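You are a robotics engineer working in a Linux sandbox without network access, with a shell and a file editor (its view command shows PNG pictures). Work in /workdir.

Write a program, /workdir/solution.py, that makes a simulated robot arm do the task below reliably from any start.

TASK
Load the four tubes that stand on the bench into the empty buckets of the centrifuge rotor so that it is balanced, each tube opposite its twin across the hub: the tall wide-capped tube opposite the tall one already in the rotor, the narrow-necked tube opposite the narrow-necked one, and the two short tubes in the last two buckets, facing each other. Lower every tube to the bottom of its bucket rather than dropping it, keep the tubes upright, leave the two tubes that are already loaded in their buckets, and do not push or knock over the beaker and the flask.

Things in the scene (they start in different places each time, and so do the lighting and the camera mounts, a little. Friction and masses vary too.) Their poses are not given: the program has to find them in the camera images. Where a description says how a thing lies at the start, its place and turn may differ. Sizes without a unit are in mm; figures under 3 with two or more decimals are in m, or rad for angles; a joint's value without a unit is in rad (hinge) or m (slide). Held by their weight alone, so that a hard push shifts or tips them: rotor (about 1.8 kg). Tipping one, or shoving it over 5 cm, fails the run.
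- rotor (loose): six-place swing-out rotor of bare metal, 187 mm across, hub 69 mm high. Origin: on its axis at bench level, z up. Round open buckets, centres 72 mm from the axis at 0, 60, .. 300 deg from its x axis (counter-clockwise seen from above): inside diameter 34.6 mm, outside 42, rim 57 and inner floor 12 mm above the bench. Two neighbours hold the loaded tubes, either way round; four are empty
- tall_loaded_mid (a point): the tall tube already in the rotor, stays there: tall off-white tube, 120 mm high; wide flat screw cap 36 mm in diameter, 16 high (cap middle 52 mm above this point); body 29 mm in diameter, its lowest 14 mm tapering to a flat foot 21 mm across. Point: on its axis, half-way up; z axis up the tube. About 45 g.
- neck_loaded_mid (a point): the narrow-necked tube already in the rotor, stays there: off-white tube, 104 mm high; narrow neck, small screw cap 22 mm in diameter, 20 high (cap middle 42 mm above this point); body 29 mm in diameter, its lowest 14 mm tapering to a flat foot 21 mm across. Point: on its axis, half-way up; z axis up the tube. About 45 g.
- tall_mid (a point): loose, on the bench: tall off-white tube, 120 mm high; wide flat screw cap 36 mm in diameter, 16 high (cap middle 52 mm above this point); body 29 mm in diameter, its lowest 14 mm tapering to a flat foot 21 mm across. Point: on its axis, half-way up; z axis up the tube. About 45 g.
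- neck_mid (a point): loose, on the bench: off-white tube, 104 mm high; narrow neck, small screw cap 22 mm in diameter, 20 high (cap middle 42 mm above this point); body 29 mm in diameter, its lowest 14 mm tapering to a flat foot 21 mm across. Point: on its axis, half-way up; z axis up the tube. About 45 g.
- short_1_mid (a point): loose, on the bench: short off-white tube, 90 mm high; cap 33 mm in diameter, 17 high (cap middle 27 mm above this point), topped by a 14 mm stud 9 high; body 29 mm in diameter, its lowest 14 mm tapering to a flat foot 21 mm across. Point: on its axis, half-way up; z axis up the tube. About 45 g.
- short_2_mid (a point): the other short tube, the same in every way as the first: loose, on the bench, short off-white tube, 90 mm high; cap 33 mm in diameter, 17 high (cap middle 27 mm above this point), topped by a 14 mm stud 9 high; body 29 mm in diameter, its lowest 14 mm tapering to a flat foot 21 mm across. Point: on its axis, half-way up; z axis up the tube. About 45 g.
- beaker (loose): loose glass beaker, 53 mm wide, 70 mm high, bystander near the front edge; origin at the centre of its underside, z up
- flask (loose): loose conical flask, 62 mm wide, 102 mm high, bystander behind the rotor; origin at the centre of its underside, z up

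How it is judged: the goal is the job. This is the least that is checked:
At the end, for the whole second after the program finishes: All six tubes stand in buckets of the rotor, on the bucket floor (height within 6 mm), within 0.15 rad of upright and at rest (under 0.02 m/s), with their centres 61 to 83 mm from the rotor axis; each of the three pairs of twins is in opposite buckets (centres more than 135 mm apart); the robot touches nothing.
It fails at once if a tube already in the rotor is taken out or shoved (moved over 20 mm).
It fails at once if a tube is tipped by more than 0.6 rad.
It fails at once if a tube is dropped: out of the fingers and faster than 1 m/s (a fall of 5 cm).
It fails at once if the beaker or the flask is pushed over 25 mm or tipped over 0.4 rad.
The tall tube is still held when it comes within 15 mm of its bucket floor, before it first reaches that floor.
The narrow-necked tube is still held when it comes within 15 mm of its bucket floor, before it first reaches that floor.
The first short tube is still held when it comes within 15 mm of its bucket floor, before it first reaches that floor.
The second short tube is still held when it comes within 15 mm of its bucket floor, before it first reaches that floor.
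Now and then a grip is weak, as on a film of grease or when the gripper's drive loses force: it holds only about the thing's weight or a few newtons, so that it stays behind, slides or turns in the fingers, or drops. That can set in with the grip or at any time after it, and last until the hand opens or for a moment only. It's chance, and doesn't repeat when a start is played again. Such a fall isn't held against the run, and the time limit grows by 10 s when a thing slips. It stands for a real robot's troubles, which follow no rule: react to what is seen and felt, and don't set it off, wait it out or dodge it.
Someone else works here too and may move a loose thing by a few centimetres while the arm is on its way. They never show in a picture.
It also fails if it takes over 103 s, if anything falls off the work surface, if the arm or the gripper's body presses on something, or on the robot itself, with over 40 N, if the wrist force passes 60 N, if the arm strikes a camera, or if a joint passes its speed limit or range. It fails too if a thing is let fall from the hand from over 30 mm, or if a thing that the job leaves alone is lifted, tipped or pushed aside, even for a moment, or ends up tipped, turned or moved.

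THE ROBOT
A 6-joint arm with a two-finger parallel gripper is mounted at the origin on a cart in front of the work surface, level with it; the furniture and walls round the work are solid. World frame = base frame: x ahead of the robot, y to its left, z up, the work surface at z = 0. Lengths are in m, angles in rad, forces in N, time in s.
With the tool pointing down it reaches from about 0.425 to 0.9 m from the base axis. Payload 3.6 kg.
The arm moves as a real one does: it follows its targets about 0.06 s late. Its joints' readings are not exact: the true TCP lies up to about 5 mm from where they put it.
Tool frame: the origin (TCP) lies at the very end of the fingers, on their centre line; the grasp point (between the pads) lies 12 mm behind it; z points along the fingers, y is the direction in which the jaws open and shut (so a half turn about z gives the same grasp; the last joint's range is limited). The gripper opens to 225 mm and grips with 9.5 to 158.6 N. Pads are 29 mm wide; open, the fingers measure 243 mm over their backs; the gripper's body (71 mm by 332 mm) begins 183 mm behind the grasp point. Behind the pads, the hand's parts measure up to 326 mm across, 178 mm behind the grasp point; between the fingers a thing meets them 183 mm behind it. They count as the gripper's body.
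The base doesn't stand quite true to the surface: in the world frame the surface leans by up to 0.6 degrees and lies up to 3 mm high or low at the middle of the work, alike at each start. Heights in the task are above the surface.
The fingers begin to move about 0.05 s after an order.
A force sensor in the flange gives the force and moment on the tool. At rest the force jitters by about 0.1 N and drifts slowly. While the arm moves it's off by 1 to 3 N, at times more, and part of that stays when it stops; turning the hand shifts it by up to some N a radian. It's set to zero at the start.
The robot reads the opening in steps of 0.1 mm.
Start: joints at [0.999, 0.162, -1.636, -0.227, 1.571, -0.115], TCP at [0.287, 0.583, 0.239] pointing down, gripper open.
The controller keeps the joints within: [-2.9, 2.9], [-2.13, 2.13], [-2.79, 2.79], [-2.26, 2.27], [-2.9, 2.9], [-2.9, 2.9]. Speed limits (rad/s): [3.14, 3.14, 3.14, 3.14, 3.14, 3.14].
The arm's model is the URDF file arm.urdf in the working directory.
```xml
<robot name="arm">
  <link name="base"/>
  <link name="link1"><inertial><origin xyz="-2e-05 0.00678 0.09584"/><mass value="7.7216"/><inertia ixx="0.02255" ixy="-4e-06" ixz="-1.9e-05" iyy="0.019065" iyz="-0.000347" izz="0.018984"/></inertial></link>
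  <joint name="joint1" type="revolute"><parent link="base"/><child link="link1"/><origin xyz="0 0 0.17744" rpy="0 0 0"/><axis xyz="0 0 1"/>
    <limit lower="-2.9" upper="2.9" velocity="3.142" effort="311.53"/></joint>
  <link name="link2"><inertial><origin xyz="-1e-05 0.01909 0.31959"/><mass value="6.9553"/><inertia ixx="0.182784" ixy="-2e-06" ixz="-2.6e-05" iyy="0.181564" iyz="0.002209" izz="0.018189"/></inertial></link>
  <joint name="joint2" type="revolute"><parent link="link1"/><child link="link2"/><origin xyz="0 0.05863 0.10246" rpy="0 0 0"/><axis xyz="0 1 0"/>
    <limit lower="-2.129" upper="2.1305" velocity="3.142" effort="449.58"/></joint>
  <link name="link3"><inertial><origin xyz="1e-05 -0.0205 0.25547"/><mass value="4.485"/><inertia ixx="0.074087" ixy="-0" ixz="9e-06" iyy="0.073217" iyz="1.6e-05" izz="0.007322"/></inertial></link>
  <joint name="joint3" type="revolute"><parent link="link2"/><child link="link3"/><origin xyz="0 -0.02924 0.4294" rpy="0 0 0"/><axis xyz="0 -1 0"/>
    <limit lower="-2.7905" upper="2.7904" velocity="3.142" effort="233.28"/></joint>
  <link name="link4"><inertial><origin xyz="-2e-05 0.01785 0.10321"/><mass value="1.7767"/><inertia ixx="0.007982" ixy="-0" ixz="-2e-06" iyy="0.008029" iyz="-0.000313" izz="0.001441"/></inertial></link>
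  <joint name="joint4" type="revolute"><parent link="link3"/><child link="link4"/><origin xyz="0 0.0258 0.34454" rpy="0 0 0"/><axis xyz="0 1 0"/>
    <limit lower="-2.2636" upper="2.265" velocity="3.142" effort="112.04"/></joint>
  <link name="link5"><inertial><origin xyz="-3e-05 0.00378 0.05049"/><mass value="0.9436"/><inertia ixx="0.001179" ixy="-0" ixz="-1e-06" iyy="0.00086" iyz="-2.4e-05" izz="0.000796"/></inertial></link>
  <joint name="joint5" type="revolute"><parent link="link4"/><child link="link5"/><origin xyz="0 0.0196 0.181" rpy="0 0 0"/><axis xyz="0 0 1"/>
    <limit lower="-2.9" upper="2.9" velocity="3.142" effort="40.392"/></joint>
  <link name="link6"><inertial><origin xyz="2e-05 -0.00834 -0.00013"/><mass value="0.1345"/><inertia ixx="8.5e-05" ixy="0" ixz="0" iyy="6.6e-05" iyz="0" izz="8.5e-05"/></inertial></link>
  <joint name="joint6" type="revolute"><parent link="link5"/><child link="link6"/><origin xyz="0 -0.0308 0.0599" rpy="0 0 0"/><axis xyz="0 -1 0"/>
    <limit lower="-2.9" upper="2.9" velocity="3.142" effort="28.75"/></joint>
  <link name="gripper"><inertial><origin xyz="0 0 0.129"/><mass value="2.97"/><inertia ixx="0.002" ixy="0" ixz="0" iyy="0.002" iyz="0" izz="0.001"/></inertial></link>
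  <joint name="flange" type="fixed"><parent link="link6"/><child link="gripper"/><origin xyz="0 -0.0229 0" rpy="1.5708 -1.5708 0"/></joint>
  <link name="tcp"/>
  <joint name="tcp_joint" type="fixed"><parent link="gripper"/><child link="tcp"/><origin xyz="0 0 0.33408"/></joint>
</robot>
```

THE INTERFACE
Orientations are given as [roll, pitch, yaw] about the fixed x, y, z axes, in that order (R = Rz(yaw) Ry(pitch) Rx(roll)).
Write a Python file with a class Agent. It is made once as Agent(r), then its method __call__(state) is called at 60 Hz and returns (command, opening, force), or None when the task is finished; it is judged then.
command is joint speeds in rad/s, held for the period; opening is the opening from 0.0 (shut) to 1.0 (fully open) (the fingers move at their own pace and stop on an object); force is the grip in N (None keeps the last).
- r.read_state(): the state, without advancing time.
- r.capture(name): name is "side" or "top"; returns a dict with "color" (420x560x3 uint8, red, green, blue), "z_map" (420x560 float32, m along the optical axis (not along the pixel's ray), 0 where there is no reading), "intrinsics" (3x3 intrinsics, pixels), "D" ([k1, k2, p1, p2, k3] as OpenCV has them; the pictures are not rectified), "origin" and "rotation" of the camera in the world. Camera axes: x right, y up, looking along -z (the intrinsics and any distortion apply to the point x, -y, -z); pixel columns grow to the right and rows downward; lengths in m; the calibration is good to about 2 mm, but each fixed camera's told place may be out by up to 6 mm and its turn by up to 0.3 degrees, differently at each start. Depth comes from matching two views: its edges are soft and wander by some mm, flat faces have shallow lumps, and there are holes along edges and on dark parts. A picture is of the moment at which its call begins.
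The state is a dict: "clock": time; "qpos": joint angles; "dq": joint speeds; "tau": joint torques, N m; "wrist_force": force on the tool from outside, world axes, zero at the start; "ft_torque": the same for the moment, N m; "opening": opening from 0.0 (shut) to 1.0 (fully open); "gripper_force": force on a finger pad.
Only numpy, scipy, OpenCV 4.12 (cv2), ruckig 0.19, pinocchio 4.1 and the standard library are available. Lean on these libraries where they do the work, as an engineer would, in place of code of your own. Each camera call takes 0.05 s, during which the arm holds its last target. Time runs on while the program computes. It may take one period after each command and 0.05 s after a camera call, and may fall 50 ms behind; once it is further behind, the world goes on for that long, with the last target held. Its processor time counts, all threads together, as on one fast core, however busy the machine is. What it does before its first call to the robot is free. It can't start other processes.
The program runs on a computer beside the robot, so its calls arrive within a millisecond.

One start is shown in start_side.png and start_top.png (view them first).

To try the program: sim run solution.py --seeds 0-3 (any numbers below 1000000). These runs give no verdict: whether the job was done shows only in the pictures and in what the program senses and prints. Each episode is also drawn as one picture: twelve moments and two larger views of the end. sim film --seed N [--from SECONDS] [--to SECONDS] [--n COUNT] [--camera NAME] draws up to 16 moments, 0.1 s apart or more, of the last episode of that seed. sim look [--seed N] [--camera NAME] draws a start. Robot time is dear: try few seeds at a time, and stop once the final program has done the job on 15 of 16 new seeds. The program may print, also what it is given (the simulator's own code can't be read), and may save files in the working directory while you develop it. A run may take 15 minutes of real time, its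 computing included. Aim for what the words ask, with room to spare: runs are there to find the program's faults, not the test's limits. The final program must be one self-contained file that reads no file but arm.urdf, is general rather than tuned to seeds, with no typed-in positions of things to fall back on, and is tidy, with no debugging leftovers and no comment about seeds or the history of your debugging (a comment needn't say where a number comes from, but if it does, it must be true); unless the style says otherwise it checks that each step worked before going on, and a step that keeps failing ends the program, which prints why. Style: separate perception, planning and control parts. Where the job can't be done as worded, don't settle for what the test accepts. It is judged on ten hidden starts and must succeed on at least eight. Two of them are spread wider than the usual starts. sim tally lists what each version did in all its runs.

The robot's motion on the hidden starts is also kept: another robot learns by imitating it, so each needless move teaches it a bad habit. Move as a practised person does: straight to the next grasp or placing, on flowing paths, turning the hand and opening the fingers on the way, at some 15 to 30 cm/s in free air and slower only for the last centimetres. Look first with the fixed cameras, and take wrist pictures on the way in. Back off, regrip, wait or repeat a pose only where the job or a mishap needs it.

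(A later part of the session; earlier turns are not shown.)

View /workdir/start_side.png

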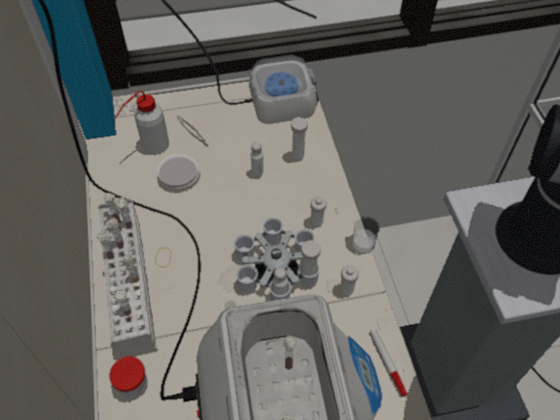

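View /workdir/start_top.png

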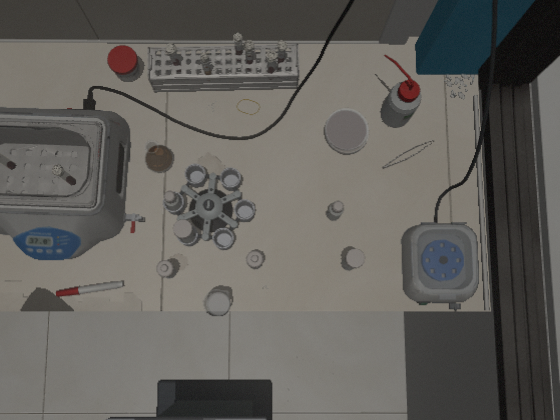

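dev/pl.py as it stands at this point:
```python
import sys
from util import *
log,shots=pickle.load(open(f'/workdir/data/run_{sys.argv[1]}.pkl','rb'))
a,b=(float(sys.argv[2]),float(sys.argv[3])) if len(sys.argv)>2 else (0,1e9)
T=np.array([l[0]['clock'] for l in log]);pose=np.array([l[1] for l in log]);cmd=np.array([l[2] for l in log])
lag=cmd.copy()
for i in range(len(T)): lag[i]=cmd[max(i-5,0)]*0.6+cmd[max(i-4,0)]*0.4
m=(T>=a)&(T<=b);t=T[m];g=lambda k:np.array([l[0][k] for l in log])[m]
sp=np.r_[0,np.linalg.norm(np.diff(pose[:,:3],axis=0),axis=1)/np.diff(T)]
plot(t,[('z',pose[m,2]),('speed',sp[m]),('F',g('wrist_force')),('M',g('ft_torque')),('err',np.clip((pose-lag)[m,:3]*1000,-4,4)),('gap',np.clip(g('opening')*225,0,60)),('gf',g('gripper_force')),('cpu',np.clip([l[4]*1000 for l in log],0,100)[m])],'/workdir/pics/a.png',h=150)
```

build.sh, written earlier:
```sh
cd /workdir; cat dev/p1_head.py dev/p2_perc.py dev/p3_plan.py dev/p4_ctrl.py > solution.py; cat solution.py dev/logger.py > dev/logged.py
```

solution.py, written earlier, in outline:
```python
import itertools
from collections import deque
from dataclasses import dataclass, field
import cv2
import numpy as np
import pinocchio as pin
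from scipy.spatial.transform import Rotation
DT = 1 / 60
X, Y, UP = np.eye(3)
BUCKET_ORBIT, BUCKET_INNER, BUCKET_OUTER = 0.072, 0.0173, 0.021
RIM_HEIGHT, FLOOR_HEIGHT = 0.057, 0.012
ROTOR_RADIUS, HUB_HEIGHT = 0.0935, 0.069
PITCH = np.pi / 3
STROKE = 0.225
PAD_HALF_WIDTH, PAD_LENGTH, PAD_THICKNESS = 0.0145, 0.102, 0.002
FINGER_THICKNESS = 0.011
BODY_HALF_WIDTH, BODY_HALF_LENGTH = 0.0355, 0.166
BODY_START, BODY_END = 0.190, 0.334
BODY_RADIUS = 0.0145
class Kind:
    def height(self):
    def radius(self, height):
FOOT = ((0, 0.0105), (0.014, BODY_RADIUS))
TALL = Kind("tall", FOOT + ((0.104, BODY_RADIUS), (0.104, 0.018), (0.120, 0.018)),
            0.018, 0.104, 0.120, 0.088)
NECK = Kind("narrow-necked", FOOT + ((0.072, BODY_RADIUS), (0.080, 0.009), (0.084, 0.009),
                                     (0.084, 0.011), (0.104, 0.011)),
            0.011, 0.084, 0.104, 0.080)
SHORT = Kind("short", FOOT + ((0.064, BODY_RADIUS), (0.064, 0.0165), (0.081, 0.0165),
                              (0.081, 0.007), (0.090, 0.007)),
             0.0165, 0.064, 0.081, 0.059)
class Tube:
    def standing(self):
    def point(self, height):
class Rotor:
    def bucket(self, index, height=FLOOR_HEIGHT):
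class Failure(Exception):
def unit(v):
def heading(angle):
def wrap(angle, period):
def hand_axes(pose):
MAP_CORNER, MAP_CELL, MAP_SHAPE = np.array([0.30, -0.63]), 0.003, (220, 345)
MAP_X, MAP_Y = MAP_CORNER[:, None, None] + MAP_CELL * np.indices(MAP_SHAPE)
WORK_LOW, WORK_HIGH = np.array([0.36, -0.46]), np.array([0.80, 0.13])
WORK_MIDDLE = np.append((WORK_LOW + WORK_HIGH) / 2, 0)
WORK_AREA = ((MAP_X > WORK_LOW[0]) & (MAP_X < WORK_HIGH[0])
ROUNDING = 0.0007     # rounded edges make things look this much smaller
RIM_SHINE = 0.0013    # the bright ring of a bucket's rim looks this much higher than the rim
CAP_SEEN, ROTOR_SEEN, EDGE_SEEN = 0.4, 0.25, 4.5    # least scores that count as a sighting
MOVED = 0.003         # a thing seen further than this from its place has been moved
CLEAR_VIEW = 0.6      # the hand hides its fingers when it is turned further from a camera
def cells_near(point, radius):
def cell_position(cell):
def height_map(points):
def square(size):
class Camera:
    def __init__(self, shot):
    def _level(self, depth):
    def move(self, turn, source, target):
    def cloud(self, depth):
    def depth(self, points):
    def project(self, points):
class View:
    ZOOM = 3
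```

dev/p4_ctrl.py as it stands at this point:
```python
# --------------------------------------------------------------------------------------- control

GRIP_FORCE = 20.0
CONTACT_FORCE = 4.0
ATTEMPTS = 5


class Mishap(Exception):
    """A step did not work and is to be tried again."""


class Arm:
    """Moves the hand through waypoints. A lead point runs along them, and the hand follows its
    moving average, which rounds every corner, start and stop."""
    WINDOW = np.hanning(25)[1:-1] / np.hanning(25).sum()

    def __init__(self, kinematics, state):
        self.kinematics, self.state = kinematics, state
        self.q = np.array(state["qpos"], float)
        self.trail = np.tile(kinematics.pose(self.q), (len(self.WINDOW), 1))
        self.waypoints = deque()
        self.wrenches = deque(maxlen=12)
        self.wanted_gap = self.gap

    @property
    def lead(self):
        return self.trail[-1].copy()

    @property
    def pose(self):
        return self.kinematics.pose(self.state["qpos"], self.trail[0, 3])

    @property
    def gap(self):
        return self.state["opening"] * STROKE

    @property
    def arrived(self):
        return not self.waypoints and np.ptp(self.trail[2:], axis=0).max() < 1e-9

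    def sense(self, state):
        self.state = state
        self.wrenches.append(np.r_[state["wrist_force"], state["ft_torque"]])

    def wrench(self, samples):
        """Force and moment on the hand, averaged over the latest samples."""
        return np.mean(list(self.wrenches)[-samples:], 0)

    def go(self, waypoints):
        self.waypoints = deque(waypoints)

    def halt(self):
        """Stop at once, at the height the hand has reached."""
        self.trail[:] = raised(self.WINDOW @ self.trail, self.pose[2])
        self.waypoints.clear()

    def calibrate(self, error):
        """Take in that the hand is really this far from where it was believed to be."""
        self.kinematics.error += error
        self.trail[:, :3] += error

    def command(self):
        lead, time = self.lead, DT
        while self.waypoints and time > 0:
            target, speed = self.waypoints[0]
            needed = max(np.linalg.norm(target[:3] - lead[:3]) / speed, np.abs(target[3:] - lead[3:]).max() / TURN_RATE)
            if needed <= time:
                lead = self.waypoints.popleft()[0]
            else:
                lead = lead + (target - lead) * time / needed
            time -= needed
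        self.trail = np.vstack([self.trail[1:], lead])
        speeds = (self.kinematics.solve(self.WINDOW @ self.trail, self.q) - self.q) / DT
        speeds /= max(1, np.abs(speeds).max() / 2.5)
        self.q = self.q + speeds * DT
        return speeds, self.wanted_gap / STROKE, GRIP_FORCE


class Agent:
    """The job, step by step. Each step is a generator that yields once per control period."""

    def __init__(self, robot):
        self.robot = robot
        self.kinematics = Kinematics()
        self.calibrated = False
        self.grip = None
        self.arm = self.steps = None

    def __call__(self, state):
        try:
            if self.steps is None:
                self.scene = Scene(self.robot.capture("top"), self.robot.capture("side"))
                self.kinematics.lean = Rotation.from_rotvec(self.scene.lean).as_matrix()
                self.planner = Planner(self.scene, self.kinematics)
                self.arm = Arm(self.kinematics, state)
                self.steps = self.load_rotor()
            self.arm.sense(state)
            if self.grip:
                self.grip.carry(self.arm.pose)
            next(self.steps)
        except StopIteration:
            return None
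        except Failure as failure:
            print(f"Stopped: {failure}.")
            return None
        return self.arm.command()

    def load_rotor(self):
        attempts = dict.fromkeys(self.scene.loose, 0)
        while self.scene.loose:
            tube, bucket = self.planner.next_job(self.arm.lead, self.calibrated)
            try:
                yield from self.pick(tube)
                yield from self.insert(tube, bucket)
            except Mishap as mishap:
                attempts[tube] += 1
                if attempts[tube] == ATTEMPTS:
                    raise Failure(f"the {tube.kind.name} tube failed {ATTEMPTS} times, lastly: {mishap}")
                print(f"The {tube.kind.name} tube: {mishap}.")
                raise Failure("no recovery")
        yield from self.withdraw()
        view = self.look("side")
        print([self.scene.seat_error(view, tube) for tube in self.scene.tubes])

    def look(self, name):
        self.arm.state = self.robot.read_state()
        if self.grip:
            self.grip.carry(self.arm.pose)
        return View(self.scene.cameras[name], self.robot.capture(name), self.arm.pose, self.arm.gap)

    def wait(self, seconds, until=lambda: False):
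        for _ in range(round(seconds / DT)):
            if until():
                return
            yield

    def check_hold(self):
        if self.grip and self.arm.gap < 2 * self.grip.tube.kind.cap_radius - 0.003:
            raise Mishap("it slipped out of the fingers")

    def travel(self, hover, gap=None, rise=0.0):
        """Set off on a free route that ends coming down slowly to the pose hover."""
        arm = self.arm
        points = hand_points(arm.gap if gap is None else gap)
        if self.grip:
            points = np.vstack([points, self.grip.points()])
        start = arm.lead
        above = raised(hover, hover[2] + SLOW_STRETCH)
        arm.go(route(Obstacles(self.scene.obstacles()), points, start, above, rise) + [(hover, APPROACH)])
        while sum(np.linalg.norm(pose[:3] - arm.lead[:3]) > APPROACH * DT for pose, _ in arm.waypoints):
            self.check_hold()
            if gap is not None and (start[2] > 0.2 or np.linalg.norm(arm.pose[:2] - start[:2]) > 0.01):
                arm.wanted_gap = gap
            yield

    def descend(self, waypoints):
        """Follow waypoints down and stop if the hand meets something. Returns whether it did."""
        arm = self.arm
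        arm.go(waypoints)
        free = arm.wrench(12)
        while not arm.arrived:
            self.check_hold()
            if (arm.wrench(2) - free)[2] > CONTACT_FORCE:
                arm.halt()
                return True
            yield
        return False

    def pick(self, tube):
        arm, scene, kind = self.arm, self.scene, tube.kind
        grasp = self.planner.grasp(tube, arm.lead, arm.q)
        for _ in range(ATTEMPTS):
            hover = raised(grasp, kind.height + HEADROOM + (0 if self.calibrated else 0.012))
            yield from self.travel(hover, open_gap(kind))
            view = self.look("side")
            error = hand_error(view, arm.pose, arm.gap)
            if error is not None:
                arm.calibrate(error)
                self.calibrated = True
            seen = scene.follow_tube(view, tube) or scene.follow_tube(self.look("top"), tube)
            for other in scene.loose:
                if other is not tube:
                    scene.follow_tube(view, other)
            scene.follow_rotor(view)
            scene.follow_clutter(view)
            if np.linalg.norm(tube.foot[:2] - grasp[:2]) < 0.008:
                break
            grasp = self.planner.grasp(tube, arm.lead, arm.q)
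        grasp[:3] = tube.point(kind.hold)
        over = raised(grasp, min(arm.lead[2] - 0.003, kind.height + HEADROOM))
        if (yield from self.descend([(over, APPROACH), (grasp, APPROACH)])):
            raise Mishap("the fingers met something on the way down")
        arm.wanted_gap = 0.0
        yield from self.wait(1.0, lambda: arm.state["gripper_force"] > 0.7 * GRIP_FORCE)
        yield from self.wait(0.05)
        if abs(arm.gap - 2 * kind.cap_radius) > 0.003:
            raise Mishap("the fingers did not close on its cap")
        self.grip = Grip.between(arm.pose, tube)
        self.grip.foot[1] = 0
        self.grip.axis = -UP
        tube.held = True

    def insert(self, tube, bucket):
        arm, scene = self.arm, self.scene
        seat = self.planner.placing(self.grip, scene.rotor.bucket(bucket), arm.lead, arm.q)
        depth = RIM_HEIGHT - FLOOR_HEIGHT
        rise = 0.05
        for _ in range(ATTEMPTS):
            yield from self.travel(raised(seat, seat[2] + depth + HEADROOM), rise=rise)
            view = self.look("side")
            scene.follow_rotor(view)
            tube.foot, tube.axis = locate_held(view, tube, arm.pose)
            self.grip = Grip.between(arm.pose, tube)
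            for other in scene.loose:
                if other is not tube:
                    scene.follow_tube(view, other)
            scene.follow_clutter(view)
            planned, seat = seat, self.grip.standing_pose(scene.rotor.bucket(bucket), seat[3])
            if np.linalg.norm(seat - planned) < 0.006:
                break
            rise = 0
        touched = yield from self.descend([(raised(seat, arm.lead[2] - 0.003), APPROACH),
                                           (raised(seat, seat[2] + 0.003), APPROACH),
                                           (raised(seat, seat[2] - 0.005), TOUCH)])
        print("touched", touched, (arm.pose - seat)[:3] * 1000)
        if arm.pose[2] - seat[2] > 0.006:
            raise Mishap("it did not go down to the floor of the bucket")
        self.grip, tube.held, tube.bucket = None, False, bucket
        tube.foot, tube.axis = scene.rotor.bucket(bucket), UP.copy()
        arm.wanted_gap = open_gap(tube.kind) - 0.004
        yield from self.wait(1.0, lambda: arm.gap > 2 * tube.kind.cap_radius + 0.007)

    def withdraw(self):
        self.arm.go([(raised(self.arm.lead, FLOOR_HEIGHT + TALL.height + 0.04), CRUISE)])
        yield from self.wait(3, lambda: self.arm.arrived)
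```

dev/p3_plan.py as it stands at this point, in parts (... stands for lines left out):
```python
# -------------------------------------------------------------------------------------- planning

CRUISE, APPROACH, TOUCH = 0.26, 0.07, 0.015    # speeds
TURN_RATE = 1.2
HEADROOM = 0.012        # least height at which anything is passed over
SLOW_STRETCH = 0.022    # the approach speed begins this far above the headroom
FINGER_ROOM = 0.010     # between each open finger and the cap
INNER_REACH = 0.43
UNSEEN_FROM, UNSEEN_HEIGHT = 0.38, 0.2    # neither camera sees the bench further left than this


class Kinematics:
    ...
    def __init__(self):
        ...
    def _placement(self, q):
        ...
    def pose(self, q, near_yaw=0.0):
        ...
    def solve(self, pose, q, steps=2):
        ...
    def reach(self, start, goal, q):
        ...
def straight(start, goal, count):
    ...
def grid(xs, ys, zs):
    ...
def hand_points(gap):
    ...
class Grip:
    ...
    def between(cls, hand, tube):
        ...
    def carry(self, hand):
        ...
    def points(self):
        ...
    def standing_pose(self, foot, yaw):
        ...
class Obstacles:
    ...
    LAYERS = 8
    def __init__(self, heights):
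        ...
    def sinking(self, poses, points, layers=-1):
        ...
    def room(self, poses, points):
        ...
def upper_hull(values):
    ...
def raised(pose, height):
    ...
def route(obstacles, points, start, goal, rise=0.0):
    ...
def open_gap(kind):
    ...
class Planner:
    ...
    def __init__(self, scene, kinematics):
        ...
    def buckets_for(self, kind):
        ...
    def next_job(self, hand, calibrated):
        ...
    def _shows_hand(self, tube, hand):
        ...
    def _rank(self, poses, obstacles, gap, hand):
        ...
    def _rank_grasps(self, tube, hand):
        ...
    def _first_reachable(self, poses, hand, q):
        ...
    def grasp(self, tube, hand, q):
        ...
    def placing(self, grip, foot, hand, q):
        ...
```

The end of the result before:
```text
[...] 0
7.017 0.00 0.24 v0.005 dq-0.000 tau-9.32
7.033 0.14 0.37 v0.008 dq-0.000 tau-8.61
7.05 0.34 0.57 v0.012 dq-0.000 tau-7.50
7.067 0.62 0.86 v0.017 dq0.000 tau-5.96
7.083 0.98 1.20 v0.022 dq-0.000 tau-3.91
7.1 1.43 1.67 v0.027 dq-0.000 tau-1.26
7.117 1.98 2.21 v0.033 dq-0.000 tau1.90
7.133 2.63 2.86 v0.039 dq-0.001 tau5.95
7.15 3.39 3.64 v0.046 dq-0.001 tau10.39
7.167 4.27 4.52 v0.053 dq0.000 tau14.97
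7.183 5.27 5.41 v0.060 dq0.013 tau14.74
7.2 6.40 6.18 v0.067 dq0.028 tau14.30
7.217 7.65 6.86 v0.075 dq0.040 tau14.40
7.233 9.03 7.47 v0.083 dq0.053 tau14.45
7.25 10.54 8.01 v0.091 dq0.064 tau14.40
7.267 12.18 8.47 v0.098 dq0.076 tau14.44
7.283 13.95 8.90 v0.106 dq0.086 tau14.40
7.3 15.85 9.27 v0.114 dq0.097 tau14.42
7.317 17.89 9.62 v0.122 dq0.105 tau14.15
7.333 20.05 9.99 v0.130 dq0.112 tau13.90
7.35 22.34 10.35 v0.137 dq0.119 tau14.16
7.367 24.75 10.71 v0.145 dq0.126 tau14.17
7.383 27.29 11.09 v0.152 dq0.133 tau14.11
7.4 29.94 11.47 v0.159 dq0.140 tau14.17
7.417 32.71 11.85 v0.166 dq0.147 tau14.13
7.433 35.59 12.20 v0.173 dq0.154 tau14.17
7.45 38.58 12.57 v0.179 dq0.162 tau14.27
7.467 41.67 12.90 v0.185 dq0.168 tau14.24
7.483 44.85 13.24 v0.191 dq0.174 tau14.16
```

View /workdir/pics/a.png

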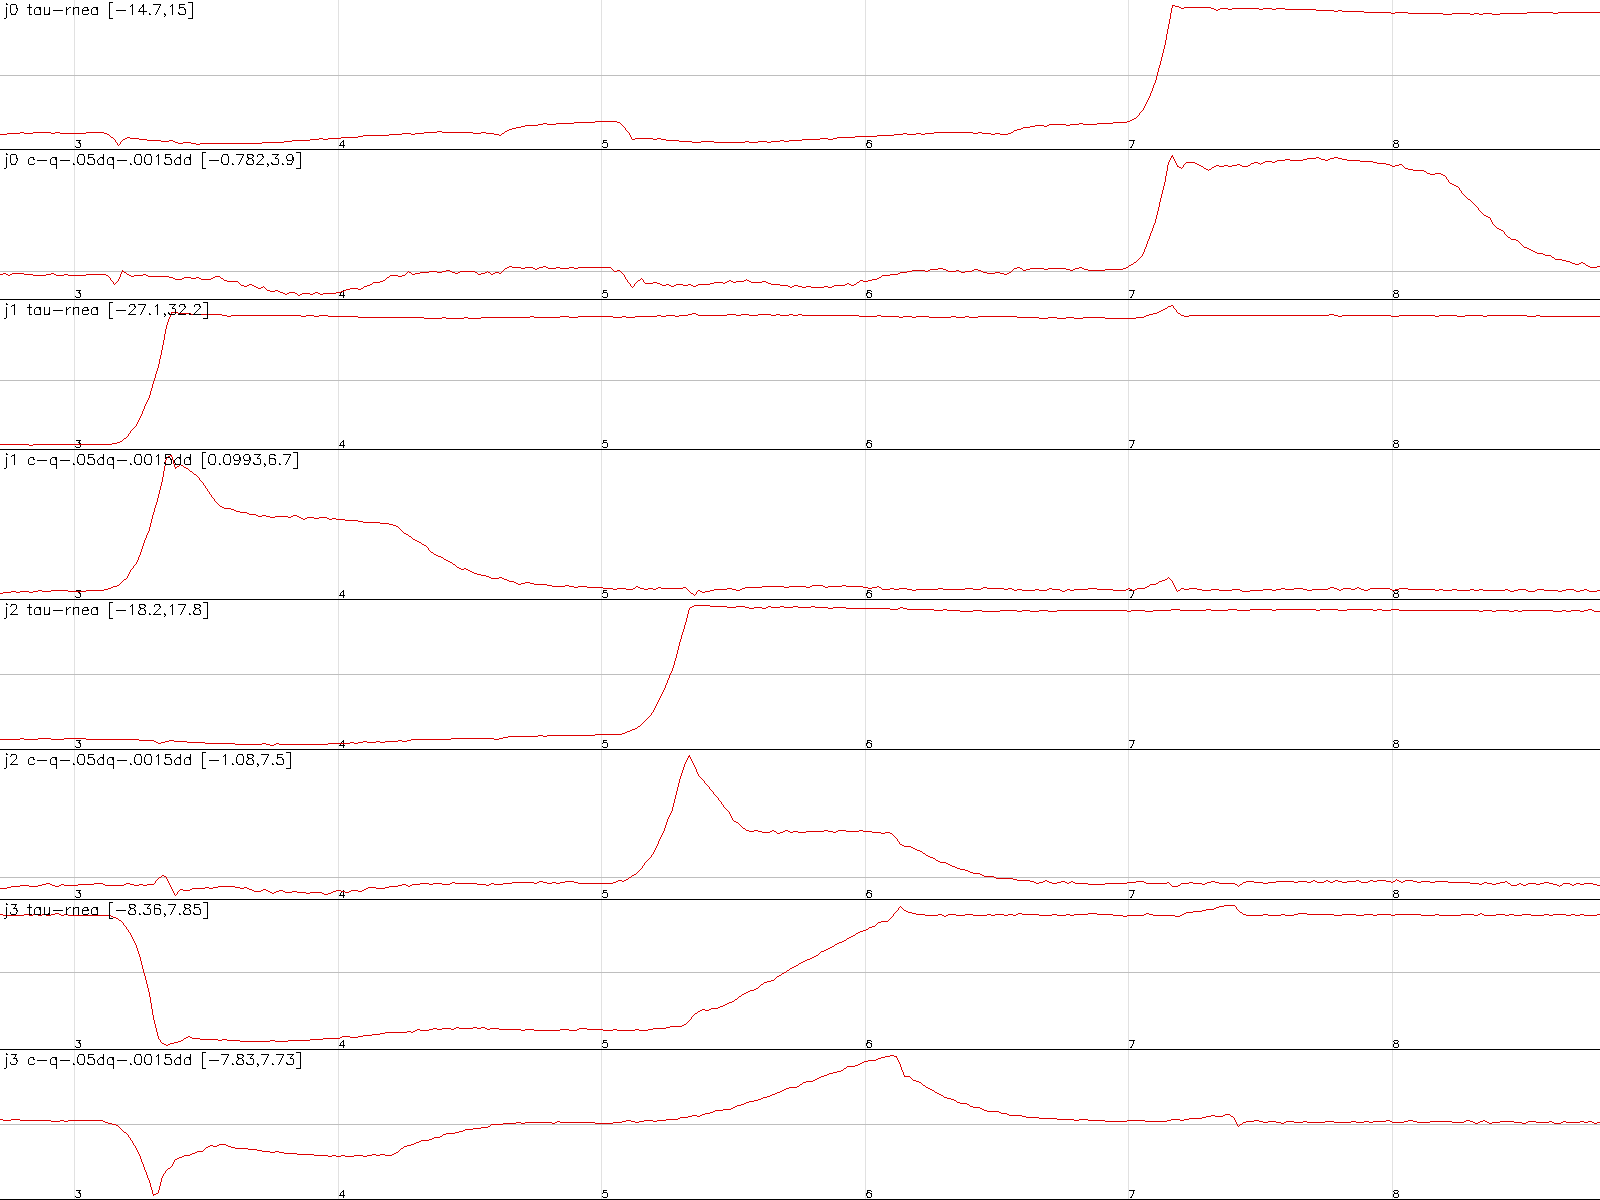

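```bash
cd /workdir && python3 - <<'E'
s=open('dev/p4_ctrl.py').read()
s=s.replace('''np.hanning(25).sum()

''','''np.hanning(25).sum()
    LAG, INERTIA = 0.053, 0.0015    # a joint trails its target by these times its speed and acceleration

''')
s=s.replace('''        self.q = np.array(state["qpos"], float)
''','''        self.q = np.array(state["qpos"], float)
        self.target = self.q.copy()
        self.drag = np.zeros(6)
''')
s=s.replace('''        self.state = state
        self.wrenches''','''        """Take in a new state, and estimate how far friction holds each joint back."""
        if 0 < state["clock"] - self.state["clock"] < 1.5 * DT:
            acceleration = (state["dq"] - self.state["dq"]) / DT
            drag = self.target - state["qpos"] - self.LAG * state["dq"] - self.INERTIA * acceleration
            self.drag += 0.3 * (np.clip(drag, -0.012, 0.012) - self.drag)
        self.state = state
        self.wrenches''')
s=s.replace('''        speeds = (self.kinematics.solve(self.WINDOW @ self.trail, self.q) - self.q) / DT
        speeds /= max(1, np.abs(speeds).max() / 2.5)
        self.q = self.q + speeds * DT
''','''        self.q = self.kinematics.solve(self.WINDOW @ self.trail, self.q)
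        speeds = (self.q + self.drag - self.target) / DT
        speeds /= max(1, np.abs(speeds).max() / 2.5)
        self.target += speeds * DT
''')
s=s.replace('''        free = arm.wrench(12)
        while not''','''        yield from self.wait(0.17)
        free = arm.wrench(4)
        while not''')
s=s.replace("CONTACT_FORCE = 4.0","CONTACT_FORCE = 5.0")
s=s.replace("kind.height + HEADROOM + (0 if","kind.height + HOVER + (0 if").replace("seat[2] + depth + HEADROOM","seat[2] + depth + HOVER")
open('dev/p4_ctrl.py','w').write(s)
s=open('dev/p3_plan.py').read()
s=s.replace("SLOW_STRETCH = 0.022    # the approach speed begins this far above the headroom","HOVER = 0.007           # the last look is taken this far above a cap or rim\nSLOW_STRETCH = 0.028    # the approach speed begins this far before the last look")
open('dev/p3_plan.py','w').write(s)
E
sed -i 's/lag\[i\]=.*/lag[i]=cmd[max(i-5,0)]*0.2+cmd[max(i-4,0)]*0.8/' dev/pl.py
sh dev/build.sh && sim run dev/logged.py --seeds 1; cd dev; python3 pl.py 319182
```

View /workdir/pics/a.png

```text
seed 1: ran (7.6 s, 0.27 s of it while the program computed)
  peaks (forces smoothed over 0.04 s; joint_speed as a share of its limit): {'wrist_N': 24.98, 'joint_speed': 0.27}
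  printed:
    3.4 hand_error [-2.65  3.5   1.1 ]
    3.4 follow narrow-necked False [ 622.03 -316.31    0.  ] [0. 0. 0.]
    3.4 follow short False [ 396.38 -282.4     0.  ] [0. 0. 0.]
    3.4 follow short False [ 461.96 -327.08    0.  ] [0. 0. 0.]
    5.88 locate_held ('tall', array([ 0.4, -2.2,  0. ]), array([0., 0., 1.]))
    5.88 follow short False [ 461.96 -327.08    0.  ] [0. 0. 0.]
    touched True [ 0.23 -0.38 43.75]
    The tall tube: it did not go down to the floor of the bucket.
    Stopped: no recovery.
    gaps [(0.0, 0.383)] end 6.3 log 319182
seed 1 drawn, picture: /workdir/pics/film_11_1.png
1 run
```

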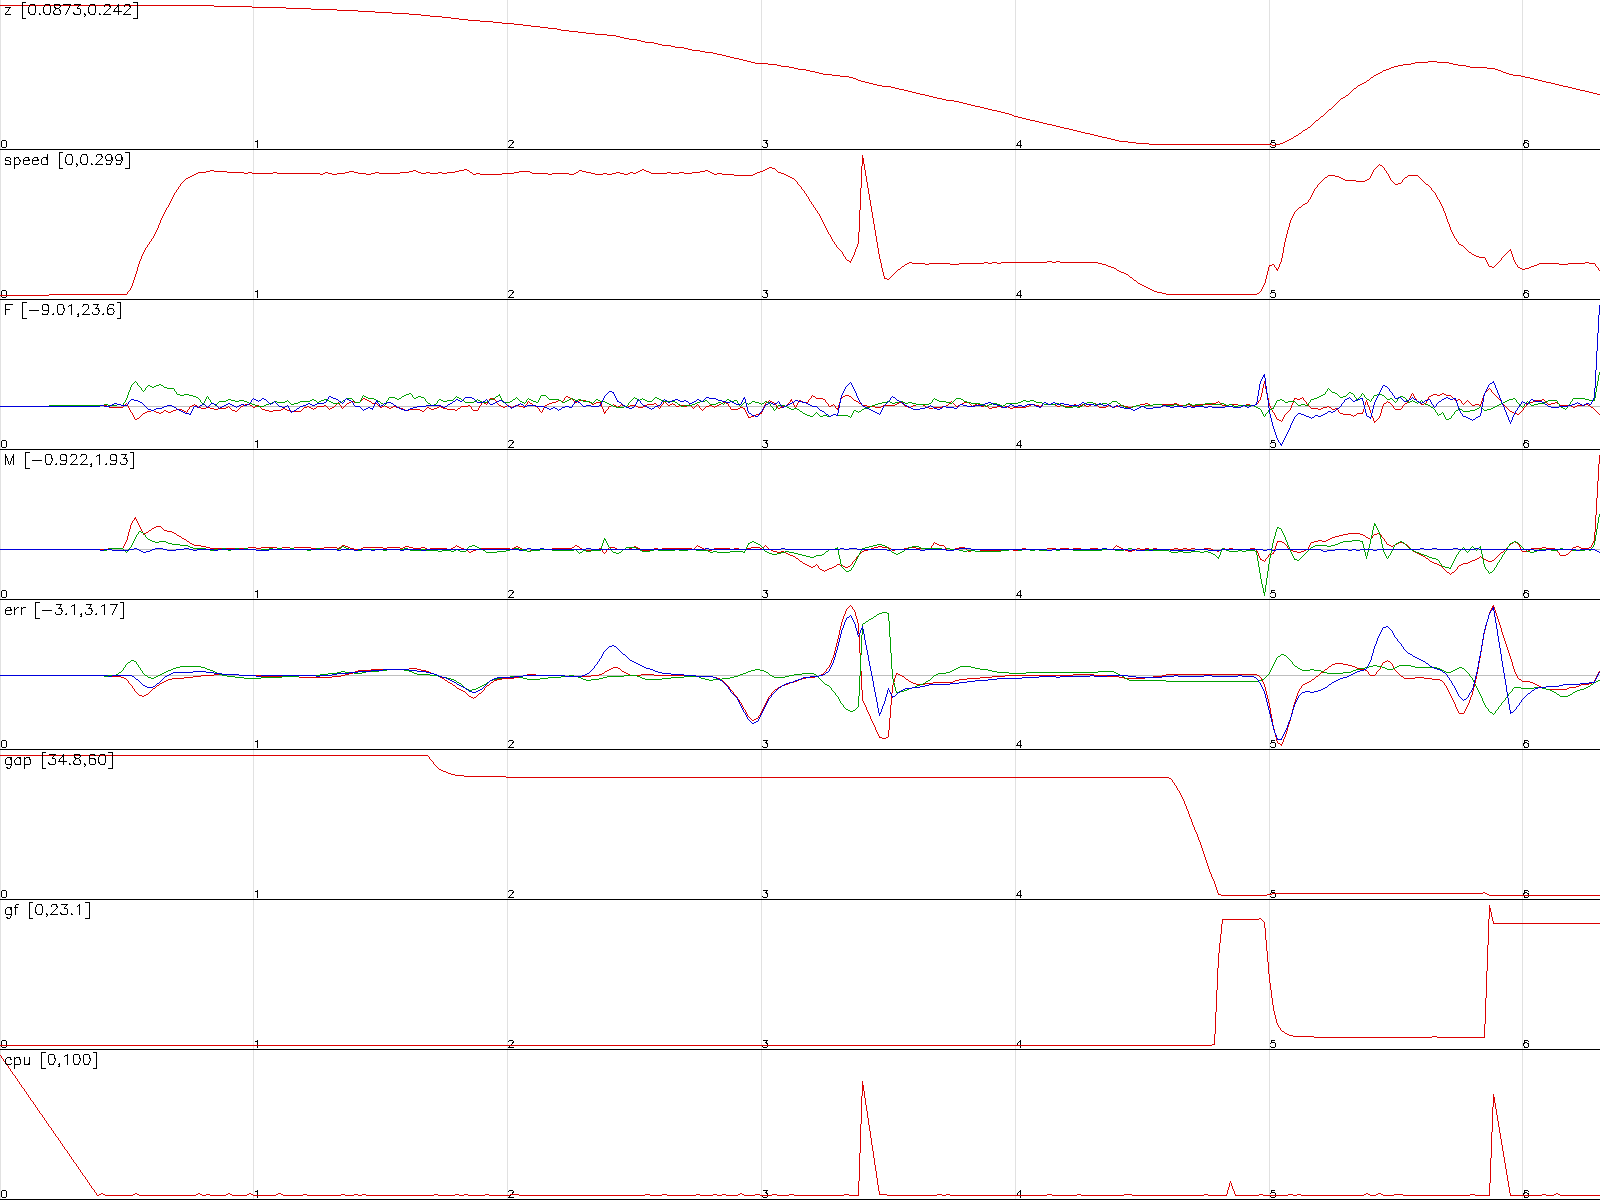

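```bash
cd /workdir && cat > dev/rep.py <<'E'
import sys,os,time,pickle; sys.path.insert(0,'/workdir'); os.chdir('/workdir')
import solution
from solution import *
np.set_printoptions(precision=2,suppress=True,linewidth=160)
KINDS={k.name:k for k in (TALL,NECK,SHORT)}
def loadrun(key):
    log,shots=pickle.load(open(f'/workdir/data/run_{key}.pkl','rb'))
    return log,shots,Scene(shots[0][2],shots[1][2])
def restore(sc,shot):
    n,st,c,ex=shot
    sc.rotor=Rotor(*ex['rotor']);sc.tubes=[Tube(KINDS[t[0]],t[1].copy(),t[2].copy(),*t[3:]) for t in ex['tubes']]
    return View(sc.cameras[n],c,ex['pose'],ex['gap'])
def draw(view,sets,size=(100,110),z=6,centre=None,depth=False):
    uvs=[view.camera.project(s[:,:3]) for s in sets];uv=np.vstack(uvs) if uvs else None
    c=((uv.min(0)+uv.max(0))/2).astype(int) if centre is None else view.camera.project(centre[None])[0].astype(int)
    lo=np.clip(c-np.array(size)//2,0,np.array([560,420])-size);sl=np.s_[lo[1]:lo[1]+size[1],lo[0]:lo[0]+size[0]]
    im=view.colour[sl][...,::-1]
    im=cv2.convertScaleAbs(im,alpha=230/np.percentile(im,98))
    if depth: im=cv2.applyColorMap((np.clip(view.cloud[sl][...,2]/0.2,0,1)*255).astype(np.uint8),cv2.COLORMAP_TURBO)
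    im=cv2.resize(im,None,fx=z,fy=z,interpolation=cv2.INTER_CUBIC)
    for uv,col in zip(uvs,[(0,0,255),(0,255,0),(255,0,0),(255,0,255)]*9):
        for u,v in np.rint((uv-lo+.5)*z-.5).astype(int): cv2.circle(im,(u,v),1,col,-1)
    return im
E
cat > dev/t5.py <<'E'
from rep import *
log,shots,sc=loadrun(319182)
v=restore(sc,shots[3]);t=[t for t in sc.tubes if t.held][0];hand=shots[3][3]['pose']
across, jaw, _ = hand_axes(hand).T;cap=t.point(0.112);o=tube_outline(t,v.camera)
print(v.fit_outline(o, lambda _: (jaw, across), [(-0.004, 0.004)] * 2),v.fit_outline(o, lambda points: (jaw, -t.axis, np.cross(jaw, points - cap)),[(-0.004, 0.004), (-0.004, 0.032), (-0.25, 0.25)]),jaw,across)
print(v.depth_error(t.point(np.arange(0.01,0.12,0.01)))*1000)
cv2.imwrite('pics/a.png',np.hstack([draw(v,[],centre=t.point(.06),z=5),draw(v,[o],centre=t.point(.06),z=5),draw(v,[o],centre=t.point(.06),depth=True,z=5)]))
for l in log:
    if 4.7<l[0]['clock']<5.2 or 5.8<l[0]['clock']<5.97 or l[0]['clock']>6.2: print(round(l[0]['clock'],3),round(l[0]['opening']*225,2),round(l[0]['gripper_force'],2),l[0]['wrist_force'],l[0]['ft_torque'],l[1][:3]*1000)
E
cd dev; python3 t5.py; sim film --seed 1 --from 4.7 --to 6.4 --n 12 --camera side
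```

View /workdir/pics/a.png

```text
(array([ 0., -0.]), 8.290331840515137) (array([ 0. , -0. , -0.1]), 7.906810283660889) [ 0.96 -0.28  0.  ] [ 0.28  0.96 -0.  ]
[ -0.47  -6.11  -9.83 -13.02 -14.28 -15.57 -20.83 -19.46 -23.49 -22.26 -12.84]
4.717 45.59 0.0 [ 0.22  0.45 -0.15] [ 0.01 -0.04 -0.  ] [517.28 -58.14  87.99]
4.733 43.52 0.0 [ 0.34  0.17 -0.05] [ 0.01 -0.06 -0.  ] [517.28 -58.14  87.99]
4.75 41.34 0.0 [ 0.32  0.61 -0.17] [ 0.02 -0.04 -0.  ] [517.27 -58.15  87.99]
4.767 39.16 0.0 [ 0.31  0.75 -0.16] [ 0.02 -0.05 -0.01] [517.29 -58.15  88.  ]
4.783 36.97 0.05 [ 0.54  0.44 -0.32] [-0.01 -0.09 -0.01] [517.27 -58.13  87.99]
4.8 34.9 14.39 [ 1.07  0.42 -0.26] [-0.04 -0.19 -0.01] [517.27 -58.14  87.99]
4.817 34.79 20.77 [ 0.12  0.65 -0.18] [ 0.03  0.02 -0.  ] [517.27 -58.14  87.98]
4.833 34.79 20.76 [0.15 0.12 0.04] [ 0.   -0.02  0.  ] [517.27 -58.13  87.99]
4.85 34.79 20.76 [ 0.48  0.35 -0.03] [ 0.02 -0.03 -0.  ] [517.28 -58.15  87.99]
4.867 34.79 20.76 [ 0.44  0.05 -0.2 ] [ 0.   -0.03 -0.  ] [517.27 -58.14  87.98]
4.883 34.79 20.76 [ 0.15  0.17 -0.19] [ 0.01 -0.02 -0.  ] [517.29 -58.14  88.  ]
4.9 34.79 20.76 [0.08 0.15 0.17] [ 0.01 -0.03  0.01] [517.27 -58.14  87.99]
4.917 34.79 20.76 [ 0.41  0.2  -0.23] [ 0.01 -0.01 -0.  ] [517.27 -58.15  87.99]
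4.933 34.79 20.76 [0.09 0.27 0.13] [ 0.02 -0.01  0.01] [517.28 -58.13  87.99]
4.95 34.79 20.76 [ 0.39 -0.18  0.32] [-0.   -0.04 -0.  ] [517.27 -58.15  87.99]
4.967 34.79 20.79 [ 1.68 -0.79  5.68] [-0.2  -0.54 -0.  ] [517.16 -58.12  87.93]
4.983 34.79 20.19 [ 5.71 -2.28  7.38] [-0.23 -0.92 -0.01] [516.84 -58.04  87.79]
5.0 34.9 10.8 [ 0.23 -0.85 -1.16] [-0.1  -0.22  0.01] [515.92 -57.78  87.4 ]
5.017 35.01 5.94 [-1.51 -0.47 -5.04] [-0.07  0.19 -0.01] [514.91 -57.43  87.29]
5.033 35.12 3.36 [-2.97  1.26 -7.79] [ 0.18  0.46 -0.  ] [514.23 -57.1   87.76]
5.05 35.12 2.39 [-3.56  1.58 -9.01] [0.17 0.41 0.01] [514.13 -56.95  88.96]
5.067 35.12 1.84 [-2.03  0.84 -7.35] [ 0.12  0.22 -0.  ] [514.54 -57.01  90.9 ]
5.083 35.12 1.59 [-0.67  1.21 -4.59] [-0.02 -0.02  0.01] [515.26 -57.21  93.41]
5.1 35.12 1.44 [ 1.73  1.09 -2.67] [-0.04 -0.21 -0.  ] [515.98 -57.43  96.26]
5.117 35.12 1.38 [ 1.6   0.13 -1.6 ] [-0.05 -0.22  0.01] [516.51 -57.58  99.28]
5.133 35.12 1.35 [ 1.94  0.38 -1.94] [-0.03 -0.14  0.  ] [516.81 -57.67 102.42]
5.15 35.12 1.33 [ 0.38  0.16 -2.31] [ 0.01 -0.04  0.  ] [516.97 -57.74 105.72]
5.167 35.12 1.32 [-0.51  1.47 -2.9 ] [0.14 0.04 0.01] [517.11 -57.81 109.22]
5.183 35.12 1.32 [-0.61  1.8  -2.22] [0.17 0.09 0.02] [517.34 -58.01 112.98]
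5.817 35.12 1.29 [ 0.3  -0.69 -2.7 ] [-0.21 -0.02  0.02] [ 566.42 -143.2   173.16]
5.833 35.12 1.29 [ 0.28 -0.09 -2.1 ] [-0.14  0.06  0.01] [ 567.53 -143.89  172.98]
5.85 35.23 1.2 [ 2.96 -0.99  3.04] [-0.2  -0.34  0.01] [ 568.72 -144.5   172.91]
5.867 34.79 23.08 [ 4.25 -0.67  5.07] [-0.24 -0.49 -0.  ] [ 569.58 -144.91  172.54]
5.883 34.79 20.0 [ 2.94 -0.37  5.87] [-0.21 -0.43  0.01] [ 569.95 -145.06  171.66]
5.95 34.79 20.0 [-1.14  1.68 -4.05] [0.1  0.14 0.01] [ 567.61 -144.1   165.72]
5.967 34.79 20.0 [-1.67  1.71 -1.61] [0.16 0.17 0.  ] [ 567.04 -143.89  164.69]
6.217 34.79 20.0 [0.21 1.76 0.88] [ 0.06 -0.02 -0.01] [ 566.11 -142.71  148.82]
6.233 34.79 20.0 [0.25 1.8  0.13] [ 0.03 -0.01 -0.  ] [ 566.13 -142.48  147.74]
6.25 34.79 20.0 [0.34 1.65 0.75] [ 0.03 -0.    0.  ] [ 566.14 -142.23  146.63]
6.267 34.79 20.0 [0.04 1.36 0.48] [ 0.05 -0.01  0.01] [ 566.16 -141.99  145.55]
6.283 34.79 19.99 [-0.83  1.45  2.12] [0.19 0.1  0.01] [ 566.19 -141.77  144.45]
6.3 34.79 20.0 [-1.92  7.81 23.57] [ 1.93  0.73 -0.06] [ 566.64 -141.54  143.75]
picture: /workdir/dev/pics/part_0_1.png
```

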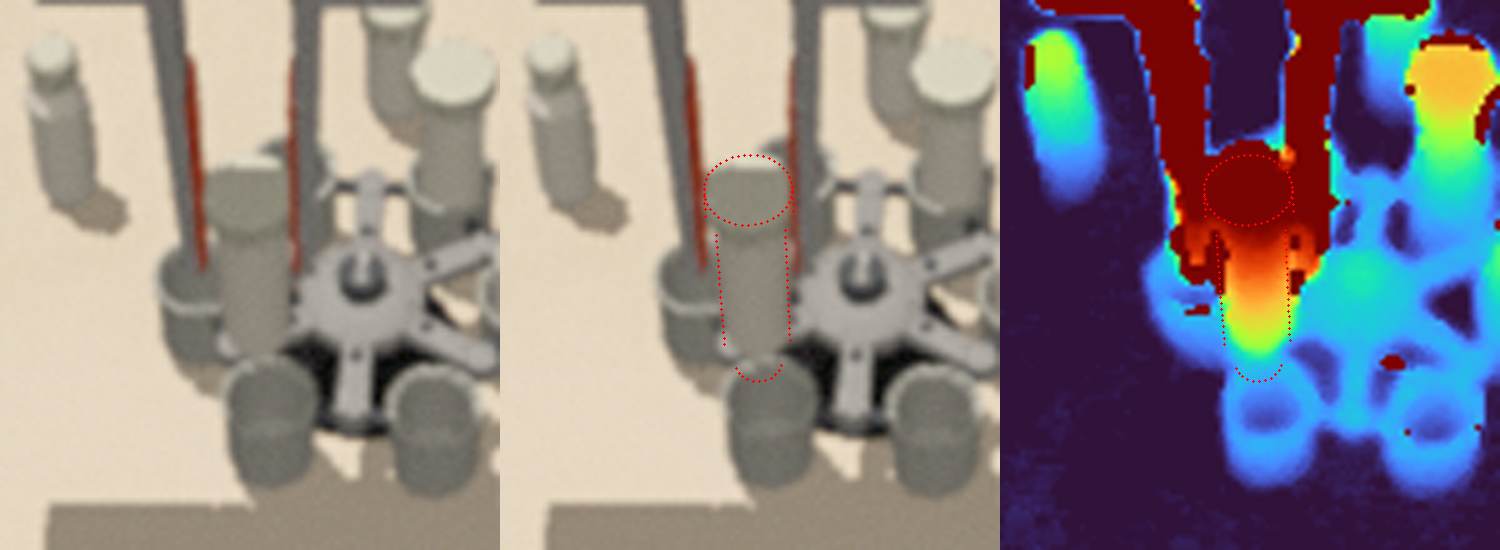

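```bash
cd /workdir && rm -rf dev/pics && python3 - <<'E'
s=open('dev/p4_ctrl.py').read()
s=s.replace('''speed and acceleration

''','''speed and acceleration
    STICTION = np.array([3.5, 5.5, 5.5, 6.0, 0, 0]) * 1e-3    # extra travel of its target before it reverses

''')
s=s.replace('''        self.drag = np.zeros(6)
''','''        self.drag = np.zeros(6)
        self.direction = np.zeros(6)
''')
s=s.replace('''        self.q = self.kinematics.solve(self.WINDOW @ self.trail, self.q)
''','''        q = self.kinematics.solve(self.WINDOW @ self.trail, self.q)
        direction = np.clip(self.direction + (q - self.q) / 5e-4, -1, 1)
        self.drag += self.STICTION * (direction - self.direction) / 2
        self.q, self.direction = q, direction
''')
s=s.replace("GRIP_FORCE = 20.0","GRIP_FORCE = 14.0")
s=s.replace('''            tube.foot, tube.axis = locate_held(view, tube, arm.pose)
''','''            locate_held(view, tube, arm.pose); hand_error(view, arm.pose, arm.gap)
''')
open('dev/p4_ctrl.py','w').write(s)
E
sh dev/build.sh && sim run dev/logged.py --seeds 1-2; cd dev; python3 pl.py 319182 0 15
```

View /workdir/pics/a.png

```text
seed 1: ran (11.12 s, 0.29 s of it while the program computed)
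  peaks (forces smoothed over 0.04 s; joint_speed as a share of its limit): {'wrist_N': 7.35, 'joint_speed': 0.27}
  printed:
    3.42 hand_error [-2.83  3.1   2.5 ]
    3.42 follow narrow-necked False [ 622.03 -316.31    0.  ] [0. 0. 0.]
    3.42 follow short False [ 396.38 -282.4     0.  ] [0. 0. 0.]
    3.42 follow short False [ 461.96 -327.08    0.  ] [0. 0. 0.]
    5.91 locate_held ('tall', array([ 0.75, -0.43, -0.  ]), array([-0., -0.,  1.]))
    5.91 hand_error [ 0.65 -0.53  1.89]
    5.91 follow short False [ 461.96 -327.08    0.  ] [0. 0. 0.]
    touched True [0.62 0.35 0.21]
    8.56 hand_error [ 1.69 -0.12  4.19]
    8.56 follow narrow-necked True [ 622.03 -316.31    0.  ] [ 0.16 -6.61  0.  ]
    The narrow-necked tube: the fingers did not close on its cap.
    Stopped: no recovery.
    gaps [(0.0, 0.408)] end 9.82 log 319182
seed 2: ran (5.92 s, 0.29 s of it while the program computed)
  peaks (forces smoothed over 0.04 s; joint_speed as a share of its limit): {'wrist_N': 7.95, 'joint_speed': 0.18}
  printed:
    3.01 hand_error [ 3.47  2.43 20.03]
    3.01 follow tall False [ 483.96 -348.91    0.  ] [0. 0. 0.]
    3.01 follow short False [ 403.82 -257.59    0.  ] [0. 0. 0.]
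    The narrow-necked tube: the fingers did not close on its cap.
    Stopped: no recovery.
    gaps [(0.0, 0.408)] end 4.62 log 305443
seed 1 drawn, picture: /workdir/pics/film_13_1.png
seed 2 drawn, picture: /workdir/pics/film_13_2.png
2 run
```

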